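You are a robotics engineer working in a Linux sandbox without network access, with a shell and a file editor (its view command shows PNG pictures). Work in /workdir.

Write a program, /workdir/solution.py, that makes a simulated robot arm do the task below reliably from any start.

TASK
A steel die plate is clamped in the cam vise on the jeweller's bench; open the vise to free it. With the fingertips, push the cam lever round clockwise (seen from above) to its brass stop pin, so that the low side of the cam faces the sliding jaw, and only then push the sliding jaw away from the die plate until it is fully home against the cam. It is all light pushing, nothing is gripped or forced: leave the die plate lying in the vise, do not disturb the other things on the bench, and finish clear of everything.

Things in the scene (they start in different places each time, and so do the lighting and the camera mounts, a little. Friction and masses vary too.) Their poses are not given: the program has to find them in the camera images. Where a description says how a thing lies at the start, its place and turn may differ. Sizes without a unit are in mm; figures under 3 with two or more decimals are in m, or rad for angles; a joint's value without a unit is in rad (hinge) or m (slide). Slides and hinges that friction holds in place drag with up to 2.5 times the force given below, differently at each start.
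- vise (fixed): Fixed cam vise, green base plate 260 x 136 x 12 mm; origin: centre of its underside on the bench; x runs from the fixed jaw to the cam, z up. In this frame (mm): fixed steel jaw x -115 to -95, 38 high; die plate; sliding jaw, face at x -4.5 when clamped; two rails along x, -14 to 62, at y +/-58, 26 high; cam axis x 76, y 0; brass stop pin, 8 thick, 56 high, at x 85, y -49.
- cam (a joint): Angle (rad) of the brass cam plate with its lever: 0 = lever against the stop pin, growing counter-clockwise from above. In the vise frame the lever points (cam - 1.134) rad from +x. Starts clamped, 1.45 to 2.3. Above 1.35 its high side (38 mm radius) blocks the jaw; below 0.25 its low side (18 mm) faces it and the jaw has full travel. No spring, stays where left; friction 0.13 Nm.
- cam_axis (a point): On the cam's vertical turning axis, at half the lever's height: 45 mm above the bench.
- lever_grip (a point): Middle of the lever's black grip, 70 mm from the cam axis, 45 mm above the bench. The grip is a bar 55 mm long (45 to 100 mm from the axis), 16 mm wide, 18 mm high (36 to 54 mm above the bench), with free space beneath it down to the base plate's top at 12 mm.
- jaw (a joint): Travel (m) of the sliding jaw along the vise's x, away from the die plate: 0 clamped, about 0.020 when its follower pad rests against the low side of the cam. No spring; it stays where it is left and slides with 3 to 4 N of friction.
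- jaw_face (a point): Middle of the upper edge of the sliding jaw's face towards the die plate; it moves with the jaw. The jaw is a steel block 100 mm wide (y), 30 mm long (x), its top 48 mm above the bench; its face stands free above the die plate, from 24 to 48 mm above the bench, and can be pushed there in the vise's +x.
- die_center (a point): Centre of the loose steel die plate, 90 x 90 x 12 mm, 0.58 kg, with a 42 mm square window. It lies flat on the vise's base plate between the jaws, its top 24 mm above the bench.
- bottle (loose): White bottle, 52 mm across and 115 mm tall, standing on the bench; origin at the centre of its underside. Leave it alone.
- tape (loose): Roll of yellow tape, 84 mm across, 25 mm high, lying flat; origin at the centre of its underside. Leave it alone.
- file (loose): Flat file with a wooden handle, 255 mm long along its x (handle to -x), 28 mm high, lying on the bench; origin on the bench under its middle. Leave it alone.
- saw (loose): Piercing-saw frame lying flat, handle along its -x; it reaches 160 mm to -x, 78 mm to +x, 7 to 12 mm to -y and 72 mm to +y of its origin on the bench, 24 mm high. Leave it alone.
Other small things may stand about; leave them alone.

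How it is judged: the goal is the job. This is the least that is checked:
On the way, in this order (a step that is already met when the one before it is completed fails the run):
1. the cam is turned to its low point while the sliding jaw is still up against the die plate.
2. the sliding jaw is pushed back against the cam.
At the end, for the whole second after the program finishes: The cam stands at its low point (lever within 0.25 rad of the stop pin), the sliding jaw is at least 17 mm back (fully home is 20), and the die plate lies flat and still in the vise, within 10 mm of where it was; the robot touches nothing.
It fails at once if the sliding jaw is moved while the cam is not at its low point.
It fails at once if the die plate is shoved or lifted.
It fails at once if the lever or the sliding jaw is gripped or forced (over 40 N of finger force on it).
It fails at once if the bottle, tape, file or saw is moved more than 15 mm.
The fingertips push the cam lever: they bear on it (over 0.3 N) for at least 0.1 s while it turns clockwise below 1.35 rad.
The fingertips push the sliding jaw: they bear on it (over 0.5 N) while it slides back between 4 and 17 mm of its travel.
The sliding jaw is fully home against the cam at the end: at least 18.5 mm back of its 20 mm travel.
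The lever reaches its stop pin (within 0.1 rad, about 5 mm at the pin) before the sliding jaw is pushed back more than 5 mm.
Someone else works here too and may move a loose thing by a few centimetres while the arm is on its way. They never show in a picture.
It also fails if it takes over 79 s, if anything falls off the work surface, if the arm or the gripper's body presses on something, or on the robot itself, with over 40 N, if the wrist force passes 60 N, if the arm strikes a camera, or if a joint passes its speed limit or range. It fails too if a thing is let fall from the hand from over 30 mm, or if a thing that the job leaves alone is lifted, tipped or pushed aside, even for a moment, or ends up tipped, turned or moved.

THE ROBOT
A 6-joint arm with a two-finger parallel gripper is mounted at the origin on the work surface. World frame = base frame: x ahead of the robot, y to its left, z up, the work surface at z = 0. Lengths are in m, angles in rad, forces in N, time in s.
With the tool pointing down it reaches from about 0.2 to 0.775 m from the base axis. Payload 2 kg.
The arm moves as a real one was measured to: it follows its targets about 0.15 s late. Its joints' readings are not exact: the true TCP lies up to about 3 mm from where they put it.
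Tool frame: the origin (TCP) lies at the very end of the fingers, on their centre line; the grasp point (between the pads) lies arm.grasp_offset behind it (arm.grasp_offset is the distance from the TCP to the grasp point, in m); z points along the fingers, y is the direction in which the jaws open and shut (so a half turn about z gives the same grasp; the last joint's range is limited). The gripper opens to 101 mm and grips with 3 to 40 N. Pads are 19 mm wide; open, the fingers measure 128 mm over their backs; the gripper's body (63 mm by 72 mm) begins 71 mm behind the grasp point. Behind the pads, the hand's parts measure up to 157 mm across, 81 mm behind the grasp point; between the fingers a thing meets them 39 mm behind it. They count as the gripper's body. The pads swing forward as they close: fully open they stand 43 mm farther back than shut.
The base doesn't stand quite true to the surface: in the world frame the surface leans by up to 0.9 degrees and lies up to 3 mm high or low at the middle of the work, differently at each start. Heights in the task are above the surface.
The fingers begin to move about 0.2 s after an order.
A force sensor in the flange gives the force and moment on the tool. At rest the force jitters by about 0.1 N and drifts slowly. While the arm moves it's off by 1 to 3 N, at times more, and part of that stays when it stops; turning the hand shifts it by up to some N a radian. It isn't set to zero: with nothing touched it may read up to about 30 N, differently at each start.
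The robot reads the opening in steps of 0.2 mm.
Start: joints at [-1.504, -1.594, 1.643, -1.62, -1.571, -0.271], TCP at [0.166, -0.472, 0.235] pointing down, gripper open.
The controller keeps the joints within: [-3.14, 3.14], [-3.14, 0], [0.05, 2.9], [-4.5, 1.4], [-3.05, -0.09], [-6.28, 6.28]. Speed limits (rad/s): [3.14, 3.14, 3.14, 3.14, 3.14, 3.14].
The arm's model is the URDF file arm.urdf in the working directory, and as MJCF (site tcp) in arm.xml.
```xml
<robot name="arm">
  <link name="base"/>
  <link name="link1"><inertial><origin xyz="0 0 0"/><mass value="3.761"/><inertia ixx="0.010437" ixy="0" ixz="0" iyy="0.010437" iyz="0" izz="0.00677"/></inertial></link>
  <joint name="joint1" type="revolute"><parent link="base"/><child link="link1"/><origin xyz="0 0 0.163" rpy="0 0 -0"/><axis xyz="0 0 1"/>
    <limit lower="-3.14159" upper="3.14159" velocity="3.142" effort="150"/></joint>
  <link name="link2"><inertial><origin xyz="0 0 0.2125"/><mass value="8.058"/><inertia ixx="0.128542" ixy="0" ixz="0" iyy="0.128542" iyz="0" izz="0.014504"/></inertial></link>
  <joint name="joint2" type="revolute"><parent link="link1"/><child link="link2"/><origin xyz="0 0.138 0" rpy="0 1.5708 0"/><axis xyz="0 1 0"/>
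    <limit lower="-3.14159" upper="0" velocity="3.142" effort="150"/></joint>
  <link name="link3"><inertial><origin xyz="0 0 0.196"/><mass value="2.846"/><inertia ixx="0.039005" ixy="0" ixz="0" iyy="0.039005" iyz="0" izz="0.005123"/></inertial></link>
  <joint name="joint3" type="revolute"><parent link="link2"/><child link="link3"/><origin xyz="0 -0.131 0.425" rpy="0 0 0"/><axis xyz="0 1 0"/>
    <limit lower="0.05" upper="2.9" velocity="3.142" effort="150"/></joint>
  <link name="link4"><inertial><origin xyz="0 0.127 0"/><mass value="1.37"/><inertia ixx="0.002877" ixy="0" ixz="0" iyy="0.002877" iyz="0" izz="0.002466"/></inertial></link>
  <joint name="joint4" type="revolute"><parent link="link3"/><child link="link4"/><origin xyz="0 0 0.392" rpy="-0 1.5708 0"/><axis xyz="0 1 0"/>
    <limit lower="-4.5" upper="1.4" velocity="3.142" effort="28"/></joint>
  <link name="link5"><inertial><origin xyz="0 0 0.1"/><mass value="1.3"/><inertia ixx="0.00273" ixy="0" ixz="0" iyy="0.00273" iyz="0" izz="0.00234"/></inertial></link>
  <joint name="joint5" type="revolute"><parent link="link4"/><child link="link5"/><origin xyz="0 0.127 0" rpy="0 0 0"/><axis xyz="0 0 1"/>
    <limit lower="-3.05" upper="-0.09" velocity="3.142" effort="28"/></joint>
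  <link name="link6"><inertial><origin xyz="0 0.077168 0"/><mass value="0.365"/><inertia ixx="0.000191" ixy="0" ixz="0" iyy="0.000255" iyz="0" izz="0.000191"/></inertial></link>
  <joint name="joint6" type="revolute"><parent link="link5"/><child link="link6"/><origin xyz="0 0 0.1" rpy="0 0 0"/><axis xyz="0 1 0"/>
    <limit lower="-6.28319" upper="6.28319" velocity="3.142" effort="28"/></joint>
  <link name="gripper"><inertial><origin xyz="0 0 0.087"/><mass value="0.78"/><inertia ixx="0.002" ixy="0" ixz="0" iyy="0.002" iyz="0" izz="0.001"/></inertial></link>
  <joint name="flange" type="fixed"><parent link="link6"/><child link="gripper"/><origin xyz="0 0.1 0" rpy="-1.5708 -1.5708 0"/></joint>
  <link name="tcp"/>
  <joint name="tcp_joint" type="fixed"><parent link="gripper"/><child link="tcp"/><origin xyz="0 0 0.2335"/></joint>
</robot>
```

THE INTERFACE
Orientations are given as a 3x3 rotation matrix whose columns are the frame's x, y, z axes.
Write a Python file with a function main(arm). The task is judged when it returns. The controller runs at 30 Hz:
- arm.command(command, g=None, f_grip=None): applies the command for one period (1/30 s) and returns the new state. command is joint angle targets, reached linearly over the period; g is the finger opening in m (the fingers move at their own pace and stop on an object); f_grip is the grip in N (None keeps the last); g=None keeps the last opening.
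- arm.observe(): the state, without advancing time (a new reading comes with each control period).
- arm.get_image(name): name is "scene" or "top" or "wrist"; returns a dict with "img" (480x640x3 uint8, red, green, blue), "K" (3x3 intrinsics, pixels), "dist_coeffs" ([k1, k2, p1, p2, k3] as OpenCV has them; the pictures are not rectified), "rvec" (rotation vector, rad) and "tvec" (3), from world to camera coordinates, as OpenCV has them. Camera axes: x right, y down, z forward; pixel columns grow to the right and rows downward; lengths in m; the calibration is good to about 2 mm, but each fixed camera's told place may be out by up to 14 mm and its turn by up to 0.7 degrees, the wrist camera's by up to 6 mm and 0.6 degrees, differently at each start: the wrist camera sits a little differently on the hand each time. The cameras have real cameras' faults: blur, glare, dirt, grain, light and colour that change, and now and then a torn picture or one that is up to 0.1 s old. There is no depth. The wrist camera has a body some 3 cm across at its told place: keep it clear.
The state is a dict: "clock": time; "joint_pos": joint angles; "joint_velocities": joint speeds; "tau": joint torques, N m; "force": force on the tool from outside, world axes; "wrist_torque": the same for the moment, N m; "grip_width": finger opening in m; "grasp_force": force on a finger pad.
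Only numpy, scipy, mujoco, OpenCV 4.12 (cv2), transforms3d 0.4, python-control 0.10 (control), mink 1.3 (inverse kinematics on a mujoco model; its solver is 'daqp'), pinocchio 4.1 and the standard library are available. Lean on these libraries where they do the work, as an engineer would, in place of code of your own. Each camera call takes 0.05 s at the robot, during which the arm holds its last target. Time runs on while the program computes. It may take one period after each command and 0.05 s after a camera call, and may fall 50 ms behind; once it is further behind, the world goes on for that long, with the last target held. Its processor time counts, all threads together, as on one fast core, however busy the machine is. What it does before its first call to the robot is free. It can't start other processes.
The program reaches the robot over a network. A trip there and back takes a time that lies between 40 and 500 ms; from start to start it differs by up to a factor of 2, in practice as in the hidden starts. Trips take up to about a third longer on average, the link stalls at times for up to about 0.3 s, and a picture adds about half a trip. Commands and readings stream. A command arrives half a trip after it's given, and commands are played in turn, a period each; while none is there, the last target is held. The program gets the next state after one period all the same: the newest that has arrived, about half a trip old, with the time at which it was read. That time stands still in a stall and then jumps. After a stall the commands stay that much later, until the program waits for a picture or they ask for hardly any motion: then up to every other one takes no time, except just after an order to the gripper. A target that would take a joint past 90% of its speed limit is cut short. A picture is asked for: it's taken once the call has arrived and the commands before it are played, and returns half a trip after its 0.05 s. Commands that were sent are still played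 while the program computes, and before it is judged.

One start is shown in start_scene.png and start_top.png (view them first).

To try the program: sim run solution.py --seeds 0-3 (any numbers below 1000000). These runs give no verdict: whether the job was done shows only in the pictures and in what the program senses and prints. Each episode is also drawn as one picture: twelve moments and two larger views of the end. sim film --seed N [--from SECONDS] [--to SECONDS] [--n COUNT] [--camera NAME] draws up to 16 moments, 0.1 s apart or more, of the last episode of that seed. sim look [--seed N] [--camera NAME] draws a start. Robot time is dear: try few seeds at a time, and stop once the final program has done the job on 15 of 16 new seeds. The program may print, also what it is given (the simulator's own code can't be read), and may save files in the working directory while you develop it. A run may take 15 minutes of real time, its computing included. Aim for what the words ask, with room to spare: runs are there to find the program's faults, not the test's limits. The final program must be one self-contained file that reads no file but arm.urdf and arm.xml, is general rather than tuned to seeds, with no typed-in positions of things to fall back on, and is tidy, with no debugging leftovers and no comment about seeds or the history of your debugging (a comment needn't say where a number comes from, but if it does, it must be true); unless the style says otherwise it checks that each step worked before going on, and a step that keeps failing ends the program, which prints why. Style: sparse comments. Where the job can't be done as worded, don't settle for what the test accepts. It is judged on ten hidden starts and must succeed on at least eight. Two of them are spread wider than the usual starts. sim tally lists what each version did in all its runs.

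View /workdir/start_scene.png

View /workdir/start_top.png

```bash
cd /workdir; ls -la; cat arm.xml; sim --help; nproc
```

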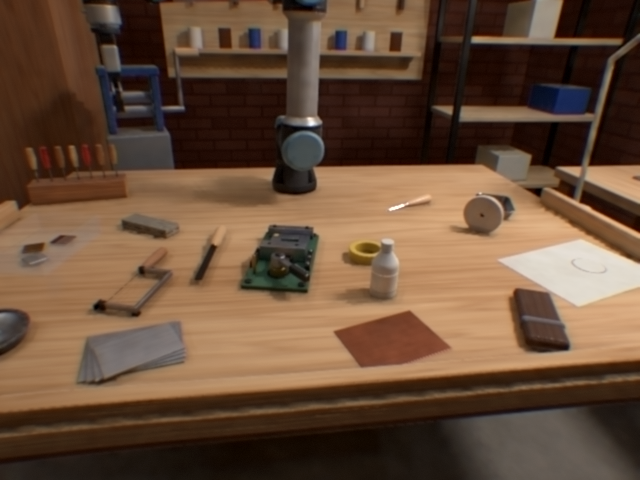

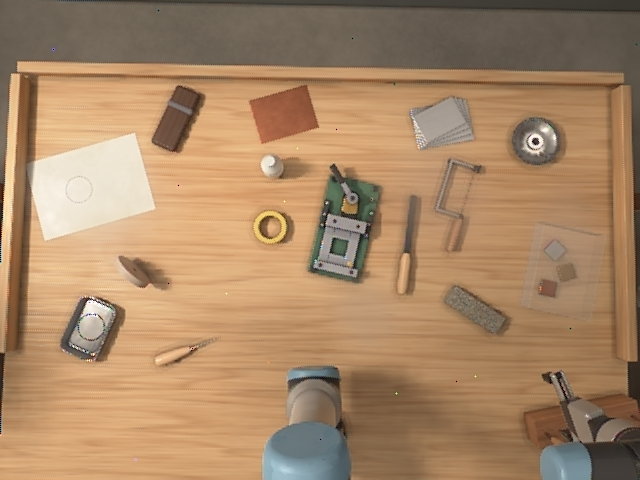

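```text
total 724
drwxr-xr-x  3 agent agent   4096 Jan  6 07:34 .
drwxr-xr-x 23 root  root    4096 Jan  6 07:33 ..
-rw-r--r--  1 agent agent   2854 Jan  1  1970 arm.urdf
-rw-r--r--  1 agent agent   1909 Jan  1  1970 arm.xml
drwxr-xr-x  2 agent agent   4096 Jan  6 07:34 pics
-rw-r--r--  1 agent agent 331886 Jan  1  1970 start_scene.png
-rw-r--r--  1 agent agent 381763 Jan  1  1970 start_top.png
<mujoco model="arm">
  <compiler angle="radian" eulerseq="XYZ"/>
  <worldbody>
    <body name="link1" pos="0 0 0.163" euler="0 0 -0">
      <joint name="joint1" axis="0 0 1" range="-3.14159 3.14159" armature="2.91"/>
      <inertial pos="0 0 0" mass="3.761" fullinertia="0.010437 0.010437 0.00677 0 0 0"/>
      <body name="link2" pos="0 0.138 0" euler="0 1.5708 0">
        <joint name="joint2" axis="0 1 0" range="-3.14159 0" armature="2.91"/>
        <inertial pos="0 0 0.2125" mass="8.058" fullinertia="0.128542 0.128542 0.014504 0 0 0"/>
        <body name="link3" pos="0 -0.131 0.425" euler="0 0 0">
          <joint name="joint3" axis="0 1 0" range="0.05 2.9" armature="2.58"/>
          <inertial pos="0 0 0.196" mass="2.846" fullinertia="0.039005 0.039005 0.005123 0 0 0"/>
          <body name="link4" pos="0 0 0.392" euler="-0 1.5708 0">
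            <joint name="joint4" axis="0 1 0" range="-4.5 1.4" armature="0.302"/>
            <inertial pos="0 0.127 0" mass="1.37" fullinertia="0.002877 0.002877 0.002466 0 0 0"/>
            <body name="link5" pos="0 0.127 0" euler="0 0 0">
              <joint name="joint5" axis="0 0 1" range="-3.05 -0.09" armature="0.297"/>
              <inertial pos="0 0 0.1" mass="1.3" fullinertia="0.00273 0.00273 0.00234 0 0 0"/>
              <body name="link6" pos="0 0 0.1" euler="0 0 0">
                <joint name="joint6" axis="0 1 0" range="-6.28319 6.28319" armature="0.292"/>
                <inertial pos="0 0.077168 0" mass="0.365" fullinertia="0.000191 0.000255 0.000191 0 0 0"/>
                <body name="gripper" pos="0 0.1 0" euler="-1.5708 -1.5708 0">
                  <inertial pos="0 0 0.087" mass="0.78" diaginertia="0.002 0.002 0.001"/>
                  <site name="tcp" pos="0 0 0.2335"/>
                </body>
              </body>
            </body>
          </body>
        </body>
      </body>
    </body>
  </worldbody>
</mujoco>usage: sim [-h] {run,look,film,tally} ...

positional arguments:
  {run,look,film,tally}

options:
  -h, --help            show this help message and exit
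4
```

```bash
cd /workdir; sim run --help; sim look --help; sim film --help; for s in 1 2 3 4 5 6 7 8; do sim look --seed $s --camera top; done; sim look --seed 1 --camera wrist; ls pics
```

```text
usage: sim run [-h] [--seeds SEEDS] [--film] program

positional arguments:
  program

options:
  -h, --help     show this help message and exit
  --seeds SEEDS
  --film
usage: sim look [-h] [--seed SEED] [--camera CAMERA]

options:
  -h, --help       show this help message and exit
  --seed SEED
  --camera CAMERA
usage: sim film [-h] [--seed SEED] [--from START] [--to STOP] [--n N]
                [--camera CAMERA]

options:
  -h, --help       show this help message and exit
  --seed SEED
  --from START
  --to STOP
  --n N
  --camera CAMERA
picture: /workdir/pics/look_1.png
picture: /workdir/pics/look_2.png
picture: /workdir/pics/look_3.png
picture: /workdir/pics/look_4.png
picture: /workdir/pics/look_5.png
picture: /workdir/pics/look_6.png
picture: /workdir/pics/look_7.png
picture: /workdir/pics/look_8.png
picture: /workdir/pics/look_9.png
look_1.png
look_2.png
look_3.png
look_4.png
look_5.png
look_6.png
look_7.png
look_8.png
look_9.png
```

```bash
cd /workdir; python3 -c "
import cv2,numpy as np
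I=[cv2.imread(f'pics/look_{i}.png') for i in range(1,10)]
print([i.shape for i in I])
cv2.imwrite('m.png',np.vstack([np.hstack(I[k:k+3]) for k in (0,3,6)]))"
```

View /workdir/m.png

```text
[(480, 640, 3), (480, 640, 3), (480, 640, 3), (480, 640, 3), (480, 640, 3), (480, 640, 3), (480, 640, 3), (480, 640, 3), (480, 640, 3)]
```

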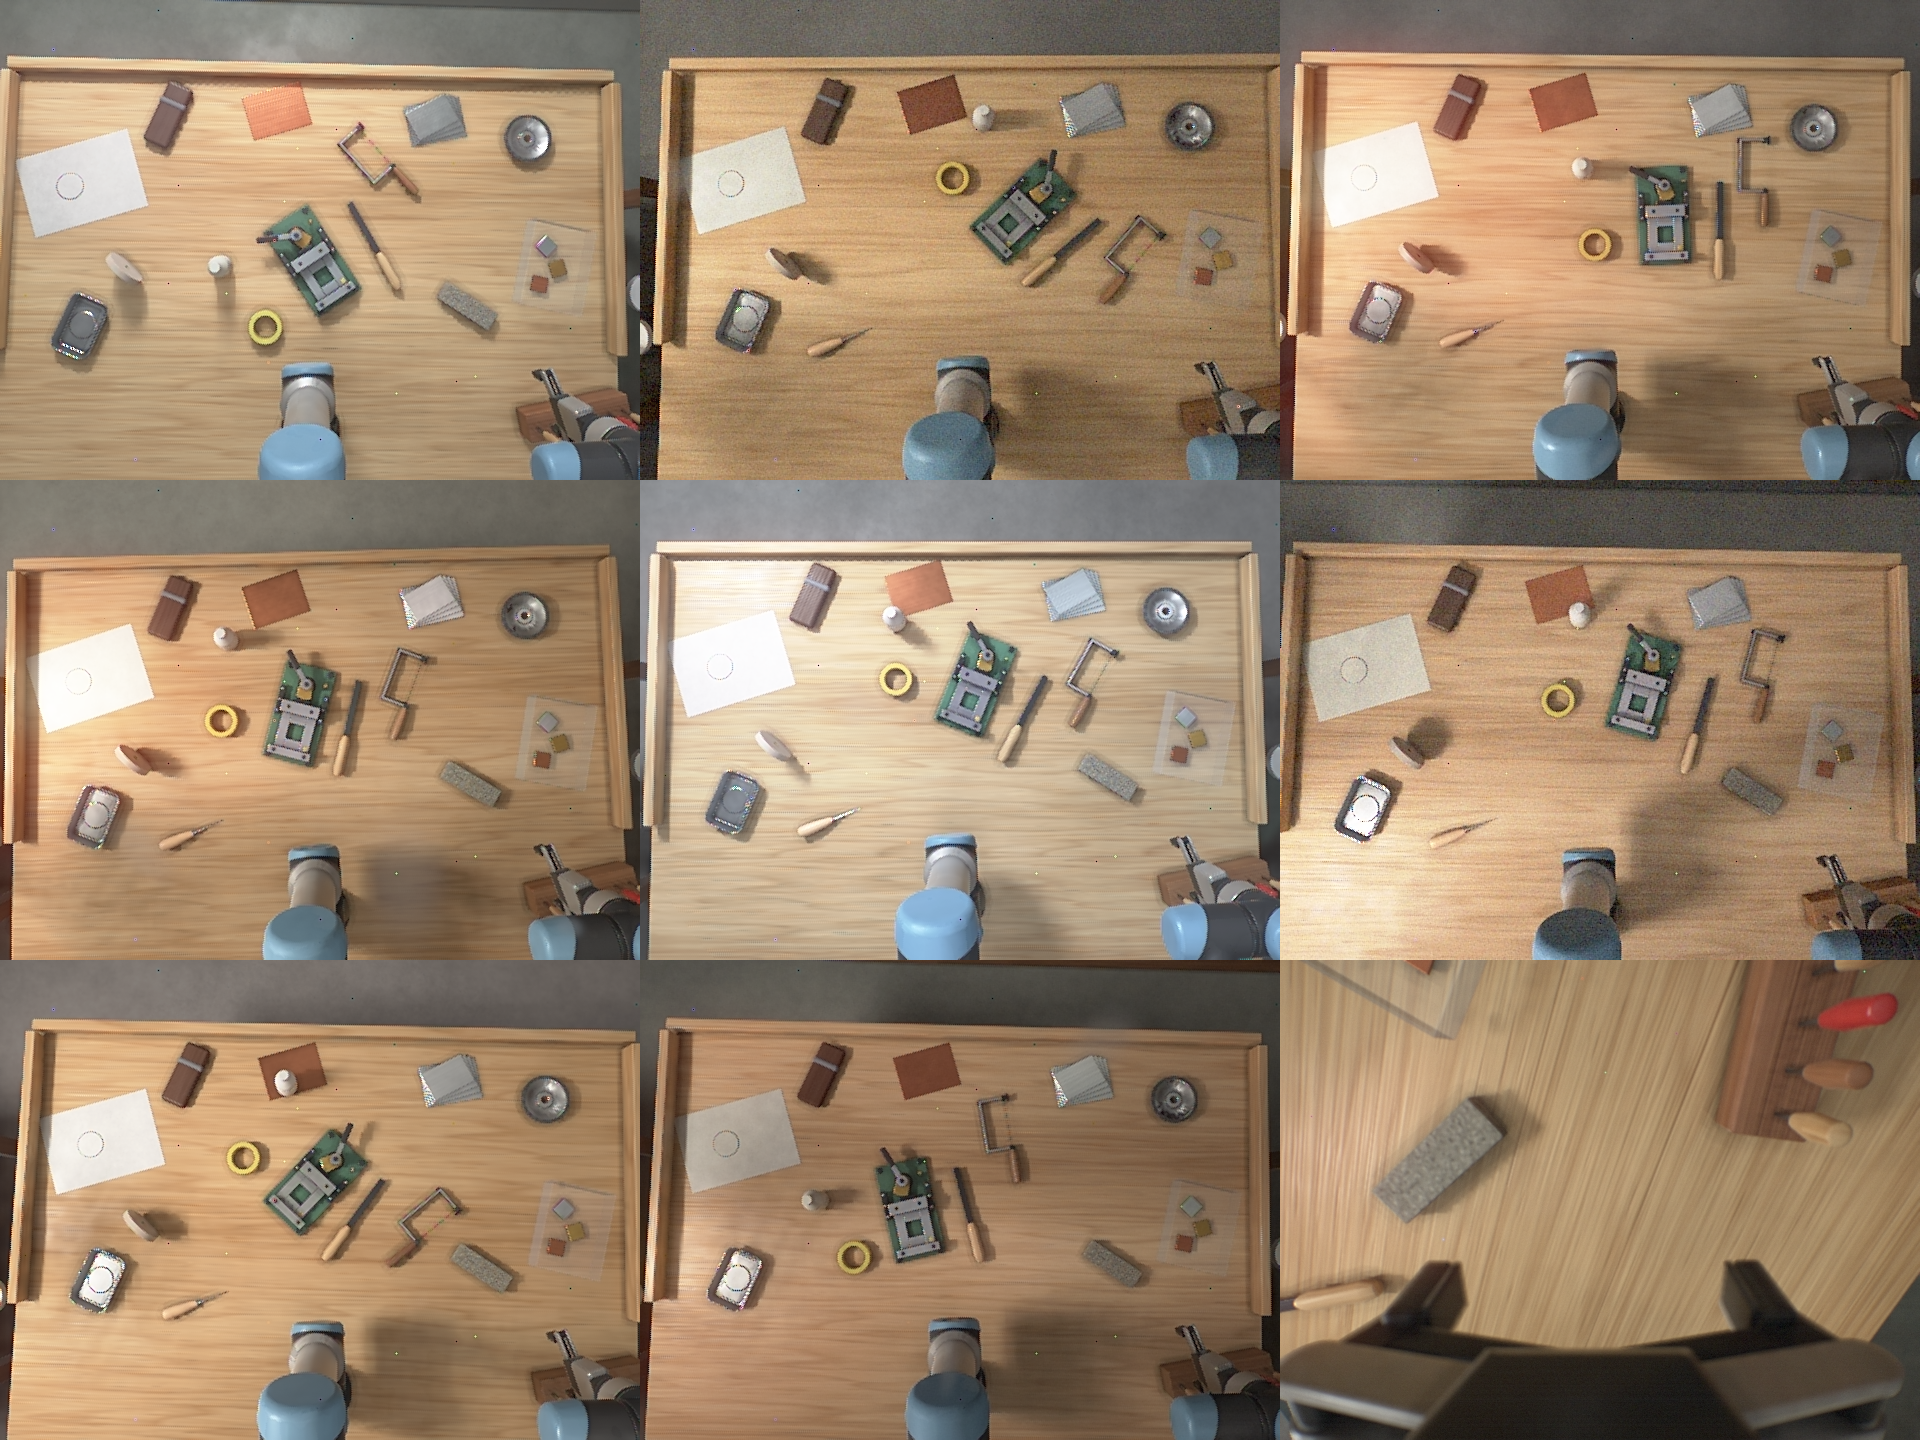

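```bash
cd /workdir; mkdir -p d; cat > probe0.py <<'E'
import pickle,numpy as np,time,os
def main(arm):
    s=arm.observe(); print(s, arm.grasp_offset)
    out={'s':s}
    for n in ('top','scene','wrist'):
        out[n]=arm.get_image(n); print(n,{k:v for k,v in out[n].items() if k!='img'},arm.observe()['clock'])
    pickle.dump(out,open('d/p0.pkl','wb'))
E
sim run probe0.py --seeds 1; python3 -c "
import pickle,cv2,mujoco,numpy as np
np.set_printoptions(precision=4,suppress=True)
o=pickle.load(open('d/p0.pkl','rb'))
m=mujoco.MjModel.from_xml_path('arm.xml');d=mujoco.MjData(m);d.qpos[:]=o['s']['joint_pos'];mujoco.mj_kinematics(m,d)
R=d.site_xmat[0].reshape(3,3);p=d.site_xpos[0];print(R,p)
for n in ('top','scene','wrist'):
  Rc=cv2.Rodrigues(np.array(o[n]['rvec']))[0];c=-Rc.T@np.array(o[n]['tvec']).ravel();print(n,c,Rc.T)
print(R.T@(c-p),R.T@Rc.T)
"
```

```text
seed 1: ran (2.72 s)
  peaks (forces smoothed over 0.04 s; joint_speed as a share of its limit): {'wrist_N': 0.04, 'joint_speed': 0.0}
  printed:
    {'clock': 0.0, 'joint_pos': array([-1.504296, -1.5939  ,  1.6434  , -1.6203  , -1.5708  , -0.271296]), 'joint_velocities': array([ 0.00018486,  0.00058192, -0.00066801, -0.00066807,  0.00191626,
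            0.00075851]), 'tau': array([ 2.95891926e-01, -2.12653418e+01, -2.24974182e+01, -2.41716809e+00,
            4.51248249e-02,  1.99721088e-02]), 'force': array([ 0.67717175, -4.91901753, -2.15328929]), 'wrist_torque': array([0.02350306, 0.00631165, 0.01327571]), 'grasp_force': 0.0, 'grip_width': 0.10073800000000001} 0.015
    top {'K': array([[486.76,   0.  , 316.42],
           [  0.  , 486.76, 217.2 ],
           [  0.  ,   0.  ,   1.  ]]), 'dist_coeffs': array([0., 0., 0., 0., 0.]), 'rvec': array([ 2.22389563, -2.19011112,  0.07082465]), 'tvec': array([-3.62547351e-04,  5.30340900e-01,  1.23694420e+00])} 0.3333
    scene {'K': array([[426.42666667,   0.        , 319.5       ],
           [  0.        , 426.42666667, 239.5       ],
           [  0.        ,   0.        ,   1.        ]]), 'dist_coeffs': array([-0.05,  0.06,  0.  ,  0.  ,  0.  ]), 'rvec': array([ 1.62627781,  1.4133524 , -0.8994587 ]), 'tvec': array([-0.06789716, -0.20614559,  1.44080187])} 0.7833
    wrist {'K': array([[386.78,   0.  , 323.41],
           [  0.  , 386.3 , 243.35],
           [  0.  ,   0.  ,   1.  ]]), 'dist_coeffs': array([-0.05493,  0.06503,  0.00039,  0.0004 , -0.02088]), 'rvec': array([-0.51067841,  2.98653949,  0.55627912]), 'tvec': array([-0.00106882,  0.39501459,  0.59064026])} 1.2667
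1 run
[[ 0.3314 -0.9435 -0.    ]
 [-0.9435 -0.3314  0.    ]
 [-0.      0.     -1.    ]] [ 0.1657 -0.4717  0.235 ]
top [0.4728 0.0301 1.2597] [[ 0.0149 -0.9988  0.046 ]
 [-0.9997 -0.0157 -0.0179]
 [ 0.0186 -0.0457 -0.9988]]
scene [ 1.3823 -0.1037  0.4489] [[ 0.129   0.4352 -0.8911]
 [ 0.9915 -0.0719  0.1084]
 [-0.0169 -0.8975 -0.4407]]
wrist [ 0.1918 -0.5486  0.4089] [[-0.9432 -0.3101 -0.119 ]
 [-0.3322  0.8799  0.3397]
 [-0.0007  0.3599 -0.933 ]]
[ 0.0811  0.0009 -0.1739] [[ 0.0008 -0.933  -0.3599]
 [ 1.      0.001  -0.0003]
 [ 0.0007 -0.3599  0.933 ]]
```

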